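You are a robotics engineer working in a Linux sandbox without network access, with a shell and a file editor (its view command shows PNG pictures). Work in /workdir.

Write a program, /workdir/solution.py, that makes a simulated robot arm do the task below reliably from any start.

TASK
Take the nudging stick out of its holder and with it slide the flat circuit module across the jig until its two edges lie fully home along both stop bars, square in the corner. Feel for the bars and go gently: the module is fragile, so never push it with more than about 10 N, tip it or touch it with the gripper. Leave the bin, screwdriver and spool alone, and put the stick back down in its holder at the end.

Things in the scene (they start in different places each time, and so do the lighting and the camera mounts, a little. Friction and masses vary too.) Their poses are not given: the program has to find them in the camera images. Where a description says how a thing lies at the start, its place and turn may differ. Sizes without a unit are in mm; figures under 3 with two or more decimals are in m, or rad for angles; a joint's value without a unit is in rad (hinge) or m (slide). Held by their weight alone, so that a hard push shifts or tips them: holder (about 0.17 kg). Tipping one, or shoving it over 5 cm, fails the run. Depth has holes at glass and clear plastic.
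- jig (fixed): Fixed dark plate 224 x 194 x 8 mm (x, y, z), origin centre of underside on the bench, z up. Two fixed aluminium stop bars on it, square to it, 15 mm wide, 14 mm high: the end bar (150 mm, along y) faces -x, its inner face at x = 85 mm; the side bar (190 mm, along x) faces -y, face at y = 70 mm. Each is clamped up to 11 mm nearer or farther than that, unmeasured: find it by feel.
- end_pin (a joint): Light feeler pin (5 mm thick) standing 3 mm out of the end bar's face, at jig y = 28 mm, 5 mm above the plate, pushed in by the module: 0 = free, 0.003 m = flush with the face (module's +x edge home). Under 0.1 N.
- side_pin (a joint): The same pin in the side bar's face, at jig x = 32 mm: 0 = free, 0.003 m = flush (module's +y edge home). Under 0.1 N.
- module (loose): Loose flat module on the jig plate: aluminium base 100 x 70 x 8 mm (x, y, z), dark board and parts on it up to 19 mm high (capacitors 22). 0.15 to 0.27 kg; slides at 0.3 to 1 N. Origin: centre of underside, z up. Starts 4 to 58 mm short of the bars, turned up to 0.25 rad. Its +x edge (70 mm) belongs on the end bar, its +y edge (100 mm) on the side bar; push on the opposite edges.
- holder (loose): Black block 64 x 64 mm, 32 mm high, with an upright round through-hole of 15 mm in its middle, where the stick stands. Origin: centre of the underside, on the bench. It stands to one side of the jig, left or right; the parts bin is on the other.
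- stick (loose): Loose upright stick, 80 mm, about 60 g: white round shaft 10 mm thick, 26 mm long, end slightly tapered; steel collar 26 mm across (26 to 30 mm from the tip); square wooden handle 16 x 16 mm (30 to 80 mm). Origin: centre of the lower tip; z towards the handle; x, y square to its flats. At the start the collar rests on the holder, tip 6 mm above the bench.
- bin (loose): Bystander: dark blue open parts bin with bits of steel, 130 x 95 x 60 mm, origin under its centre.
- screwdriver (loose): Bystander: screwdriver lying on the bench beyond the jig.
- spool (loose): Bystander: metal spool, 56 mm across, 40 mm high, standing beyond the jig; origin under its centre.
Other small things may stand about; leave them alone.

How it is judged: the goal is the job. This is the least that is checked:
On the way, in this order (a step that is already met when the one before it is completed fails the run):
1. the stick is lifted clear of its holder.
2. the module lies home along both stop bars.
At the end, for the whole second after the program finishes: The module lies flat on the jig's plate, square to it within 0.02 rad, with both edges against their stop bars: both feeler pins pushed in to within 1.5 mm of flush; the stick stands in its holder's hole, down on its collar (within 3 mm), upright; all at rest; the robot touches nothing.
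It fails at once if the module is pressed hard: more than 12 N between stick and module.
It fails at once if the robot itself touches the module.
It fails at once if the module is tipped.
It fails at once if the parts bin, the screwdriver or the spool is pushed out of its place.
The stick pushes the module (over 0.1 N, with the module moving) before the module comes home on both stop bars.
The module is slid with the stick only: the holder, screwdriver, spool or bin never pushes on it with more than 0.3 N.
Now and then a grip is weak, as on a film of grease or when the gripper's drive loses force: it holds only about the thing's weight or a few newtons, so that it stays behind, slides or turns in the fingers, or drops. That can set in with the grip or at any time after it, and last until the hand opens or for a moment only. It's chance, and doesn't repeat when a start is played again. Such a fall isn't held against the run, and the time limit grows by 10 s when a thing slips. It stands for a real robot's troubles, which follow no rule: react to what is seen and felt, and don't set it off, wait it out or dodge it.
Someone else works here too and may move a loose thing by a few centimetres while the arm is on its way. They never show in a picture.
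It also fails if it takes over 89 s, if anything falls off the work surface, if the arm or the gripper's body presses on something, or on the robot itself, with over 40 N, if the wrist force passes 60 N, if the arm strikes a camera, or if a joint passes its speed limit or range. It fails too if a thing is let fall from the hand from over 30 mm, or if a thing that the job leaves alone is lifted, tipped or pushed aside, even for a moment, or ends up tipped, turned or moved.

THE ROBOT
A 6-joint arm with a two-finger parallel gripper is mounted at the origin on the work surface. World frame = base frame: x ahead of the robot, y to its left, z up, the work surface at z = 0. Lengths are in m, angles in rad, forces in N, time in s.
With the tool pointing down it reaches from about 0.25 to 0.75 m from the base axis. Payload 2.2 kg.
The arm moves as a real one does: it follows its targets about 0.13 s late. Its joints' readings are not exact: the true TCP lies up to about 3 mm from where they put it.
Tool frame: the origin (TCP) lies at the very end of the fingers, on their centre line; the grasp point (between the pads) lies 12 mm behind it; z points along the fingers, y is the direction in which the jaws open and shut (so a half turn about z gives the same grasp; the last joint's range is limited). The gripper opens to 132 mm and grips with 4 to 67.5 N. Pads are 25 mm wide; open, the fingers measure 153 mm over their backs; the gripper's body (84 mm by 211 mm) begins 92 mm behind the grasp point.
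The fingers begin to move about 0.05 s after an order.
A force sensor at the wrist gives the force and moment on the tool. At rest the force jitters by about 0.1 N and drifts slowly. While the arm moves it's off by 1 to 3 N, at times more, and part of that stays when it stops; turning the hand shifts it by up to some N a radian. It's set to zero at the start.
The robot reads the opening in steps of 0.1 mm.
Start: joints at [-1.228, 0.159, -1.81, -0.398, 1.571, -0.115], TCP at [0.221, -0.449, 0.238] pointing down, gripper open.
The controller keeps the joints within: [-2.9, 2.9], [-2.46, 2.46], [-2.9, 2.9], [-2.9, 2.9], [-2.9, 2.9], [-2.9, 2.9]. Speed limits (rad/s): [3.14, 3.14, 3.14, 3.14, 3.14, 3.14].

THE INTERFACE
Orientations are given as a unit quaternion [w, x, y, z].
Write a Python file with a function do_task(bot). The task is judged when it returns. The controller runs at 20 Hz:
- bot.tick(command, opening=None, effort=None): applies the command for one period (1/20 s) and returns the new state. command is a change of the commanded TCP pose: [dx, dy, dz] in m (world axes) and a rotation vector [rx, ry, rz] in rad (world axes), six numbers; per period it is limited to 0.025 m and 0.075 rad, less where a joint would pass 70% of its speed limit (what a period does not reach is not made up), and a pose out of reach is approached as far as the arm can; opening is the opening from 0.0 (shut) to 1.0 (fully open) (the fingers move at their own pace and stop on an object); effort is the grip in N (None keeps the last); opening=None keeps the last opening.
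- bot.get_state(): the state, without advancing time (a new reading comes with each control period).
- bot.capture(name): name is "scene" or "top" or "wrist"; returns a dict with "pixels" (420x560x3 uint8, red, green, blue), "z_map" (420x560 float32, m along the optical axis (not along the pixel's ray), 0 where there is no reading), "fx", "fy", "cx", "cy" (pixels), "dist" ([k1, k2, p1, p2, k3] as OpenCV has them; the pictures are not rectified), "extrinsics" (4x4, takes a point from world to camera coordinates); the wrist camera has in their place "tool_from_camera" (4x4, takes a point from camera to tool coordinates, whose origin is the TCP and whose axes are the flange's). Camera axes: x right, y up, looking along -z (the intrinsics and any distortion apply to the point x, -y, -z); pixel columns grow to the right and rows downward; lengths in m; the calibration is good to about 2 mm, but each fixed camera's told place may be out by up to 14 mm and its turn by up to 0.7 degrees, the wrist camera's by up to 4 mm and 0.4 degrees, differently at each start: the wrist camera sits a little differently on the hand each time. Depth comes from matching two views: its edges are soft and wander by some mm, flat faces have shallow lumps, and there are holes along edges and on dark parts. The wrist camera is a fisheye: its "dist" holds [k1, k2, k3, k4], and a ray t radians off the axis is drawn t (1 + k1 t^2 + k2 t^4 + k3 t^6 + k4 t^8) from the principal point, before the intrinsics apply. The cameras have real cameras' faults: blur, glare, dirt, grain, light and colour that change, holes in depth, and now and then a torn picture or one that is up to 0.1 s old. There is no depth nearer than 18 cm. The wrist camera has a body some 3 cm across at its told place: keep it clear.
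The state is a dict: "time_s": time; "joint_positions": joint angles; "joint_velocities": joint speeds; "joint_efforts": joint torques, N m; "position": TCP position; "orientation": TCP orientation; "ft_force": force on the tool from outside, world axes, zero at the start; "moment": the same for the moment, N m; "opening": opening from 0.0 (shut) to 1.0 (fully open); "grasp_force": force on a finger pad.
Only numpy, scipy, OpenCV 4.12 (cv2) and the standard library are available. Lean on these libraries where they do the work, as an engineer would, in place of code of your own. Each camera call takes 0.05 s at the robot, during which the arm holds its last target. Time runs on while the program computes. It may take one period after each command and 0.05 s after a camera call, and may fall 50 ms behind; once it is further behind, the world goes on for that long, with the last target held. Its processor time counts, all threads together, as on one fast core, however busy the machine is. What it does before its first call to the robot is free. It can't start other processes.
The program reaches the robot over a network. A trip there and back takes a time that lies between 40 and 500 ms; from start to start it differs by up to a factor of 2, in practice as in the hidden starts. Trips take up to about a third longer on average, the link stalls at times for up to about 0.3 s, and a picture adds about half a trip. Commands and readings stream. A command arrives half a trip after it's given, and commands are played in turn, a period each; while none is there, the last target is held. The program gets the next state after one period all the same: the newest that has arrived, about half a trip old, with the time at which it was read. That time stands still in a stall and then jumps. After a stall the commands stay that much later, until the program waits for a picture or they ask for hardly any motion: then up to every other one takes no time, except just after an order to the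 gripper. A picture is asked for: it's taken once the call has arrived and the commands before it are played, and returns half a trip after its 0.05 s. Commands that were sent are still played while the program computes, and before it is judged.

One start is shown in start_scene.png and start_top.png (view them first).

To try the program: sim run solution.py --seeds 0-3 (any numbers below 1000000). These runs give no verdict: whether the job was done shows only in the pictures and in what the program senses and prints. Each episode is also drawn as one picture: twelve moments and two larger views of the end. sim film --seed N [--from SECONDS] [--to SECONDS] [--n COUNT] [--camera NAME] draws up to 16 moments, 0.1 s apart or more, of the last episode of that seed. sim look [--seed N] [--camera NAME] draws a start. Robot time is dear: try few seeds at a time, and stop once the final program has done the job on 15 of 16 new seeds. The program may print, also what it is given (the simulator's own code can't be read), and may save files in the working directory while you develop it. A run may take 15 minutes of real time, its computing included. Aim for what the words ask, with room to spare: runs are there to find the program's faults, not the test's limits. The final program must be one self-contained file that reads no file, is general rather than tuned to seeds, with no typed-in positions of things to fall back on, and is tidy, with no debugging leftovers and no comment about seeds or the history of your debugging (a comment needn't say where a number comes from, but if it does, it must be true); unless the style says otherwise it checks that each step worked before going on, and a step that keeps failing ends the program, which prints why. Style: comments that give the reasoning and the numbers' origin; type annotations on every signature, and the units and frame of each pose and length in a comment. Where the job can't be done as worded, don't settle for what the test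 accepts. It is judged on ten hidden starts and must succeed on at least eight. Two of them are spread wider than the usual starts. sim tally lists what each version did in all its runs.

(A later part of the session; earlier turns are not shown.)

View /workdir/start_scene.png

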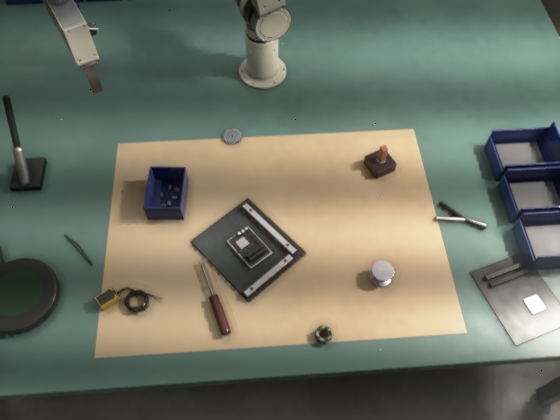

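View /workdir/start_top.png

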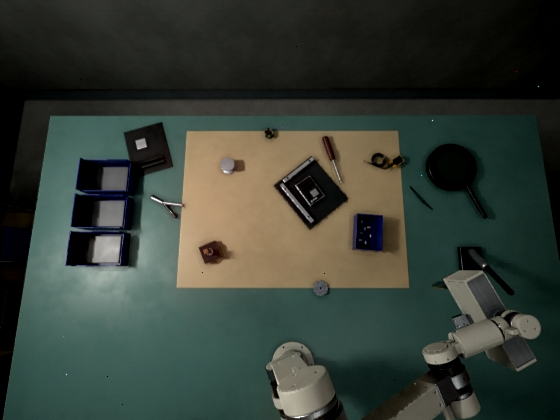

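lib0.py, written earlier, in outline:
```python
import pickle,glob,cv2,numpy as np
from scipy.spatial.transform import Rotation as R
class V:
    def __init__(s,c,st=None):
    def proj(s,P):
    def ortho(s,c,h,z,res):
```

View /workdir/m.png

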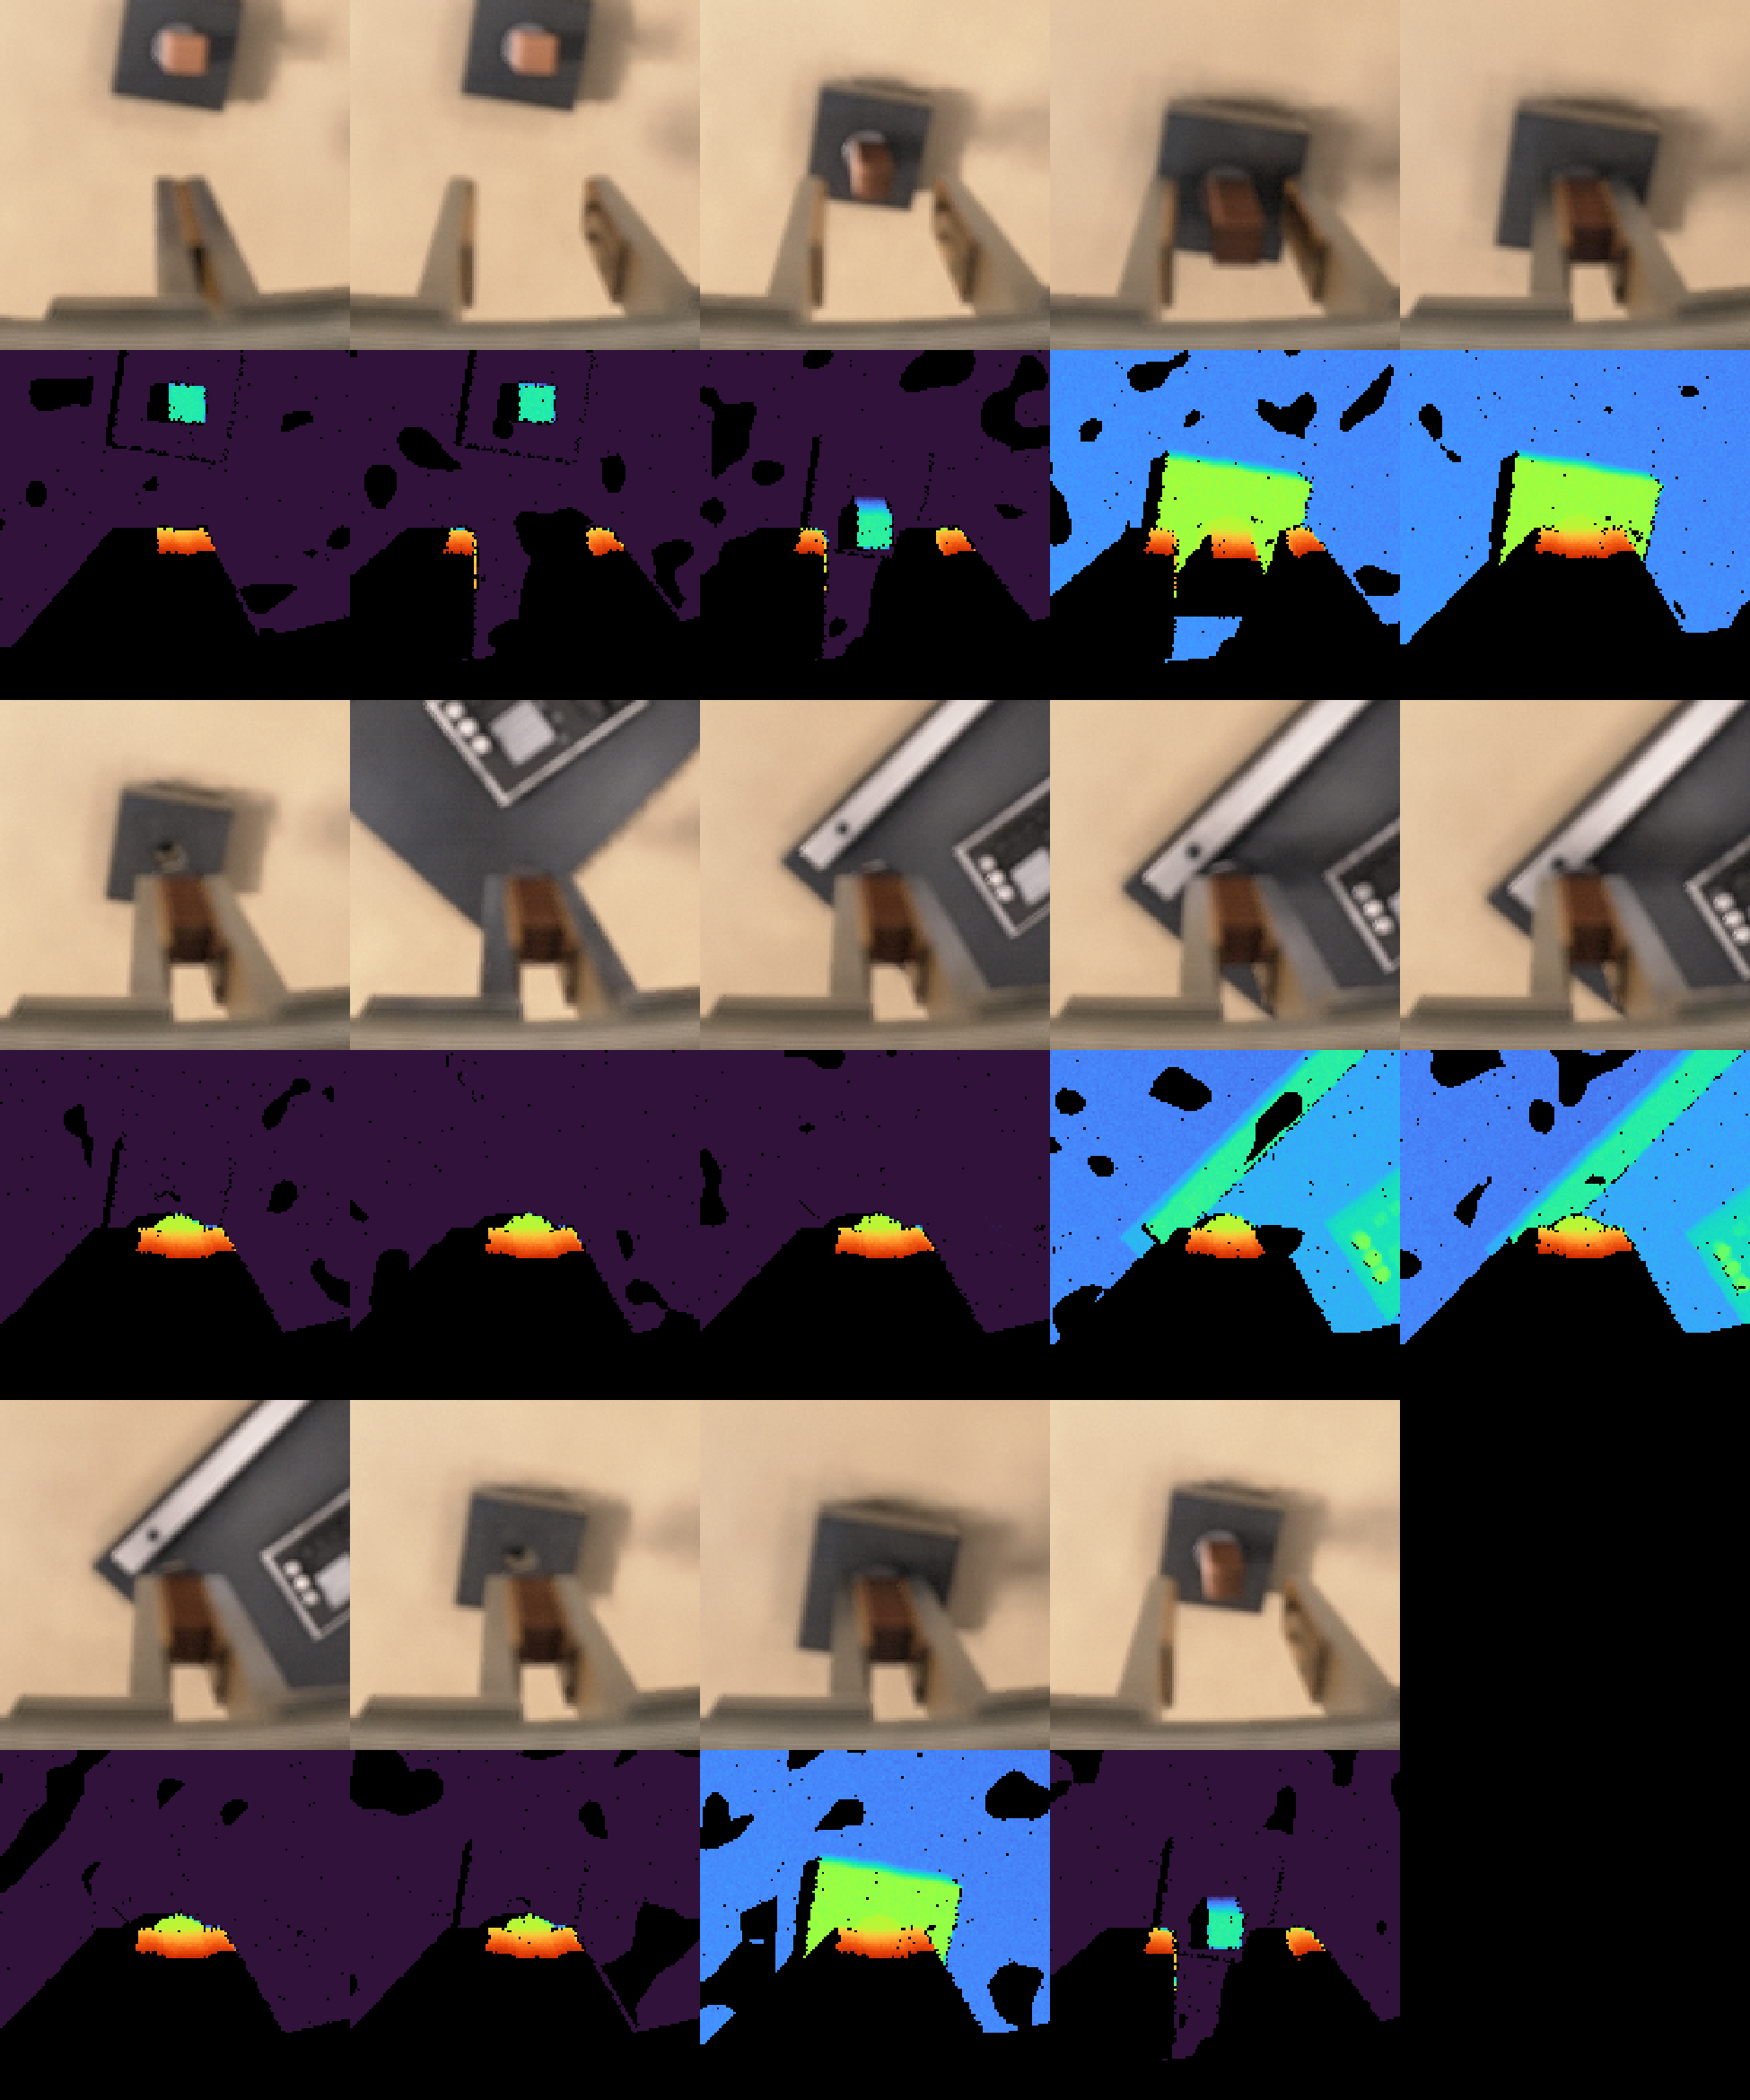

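```bash
cd /workdir; cat > v3.py <<'E'
from lib0 import *
o=pickle.load(open('d/p1.pkl','rb'))
r=[]
for i in (0,1,3,5,6,8):
    c,s=o['w'][i];v=V(c,s);Q=((v.P-v.tool[:3,3])@v.tool[:3,:3])[v.ok]*1e3
    Q=Q[(abs(Q[:,0])<30)&(abs(Q[:,1])<45)&(Q[:,2]<25)]
    col=[]
    for a,b in((1,2),(0,2),(1,0)):
        im=np.full((300,450,3),255,'u1')
        for g in range(-40,50,10):
            cv2.line(im,(225+g*5,0),(225+g*5,300),(200,200,200) if g else (0,0,255));cv2.line(im,(0,150+g*5),(450,150+g*5),(200,200,200) if g else (0,0,255))
        for q in Q:cv2.circle(im,(int(225+q[a]*5),int(150+q[b]*5)),1,(255,0,0) if q[2]>3 else (0,0,0),-1)
        col.append(im)
    r.append(np.hstack(col))
cv2.imwrite('m.png',np.vstack(r))
for c,s in o['w']:
    v=V(c,s);P=v.P[v.ok];P=P[(np.hypot(*(P[:,:2]-v.T[:2,3]).T)<.25)];k=abs(P[:,2])<.006
    A=np.c_[P[:,:2]-s['position'][:2],np.ones(len(P))]
    for t in(.004,.003,.002):
        w=np.linalg.lstsq(A[k],P[k,2],rcond=None)[0];k=abs(A@w-P[:,2])<t
    print(np.round(s['position'],3),np.round(w*1e3,2),(A@w-P[:,2])[k].std())
E
python3 v3.py
```

View /workdir/m.png

```text
[0.415 0.242 0.111] [-7.12  6.2   1.95] 0.0008289552666803486
[0.415 0.242 0.111] [-6.91  6.49  2.05] 0.0008318424544823153
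[0.474 0.242 0.111] [-6.89  6.61  2.28] 0.0008337562114721457
[0.475 0.242 0.044] [-6.84  6.64  2.23] 0.0007567729426575181
[0.475 0.242 0.044] [-6.76  6.66  2.21] 0.0007582332131419641
[0.474 0.242 0.111] [-6.9   6.69  2.28] 0.0008273146606355542
[ 0.416 -0.047  0.092] [-4.35 10.3   1.81] 0.0008017534457515497
[0.498 0.052 0.091] [-5.4   9.36  2.28] 0.0007940526548117323
[0.499 0.052 0.046] [-5.57  9.38  2.17] 0.0007556719817387426
[0.505 0.059 0.047] [-5.59  9.43  2.22] 0.000753032831651767
[0.503 0.058 0.098] [-5.74  9.41  2.23] 0.0008042882965445274
[0.475 0.242 0.101] [-6.74  6.71  2.26] 0.0008212742101842628
[0.475 0.242 0.045] [-6.72  6.64  2.21] 0.0007589106904944266
[0.474 0.242 0.111] [-6.83  6.62  2.27] 0.0008312244865988537
```

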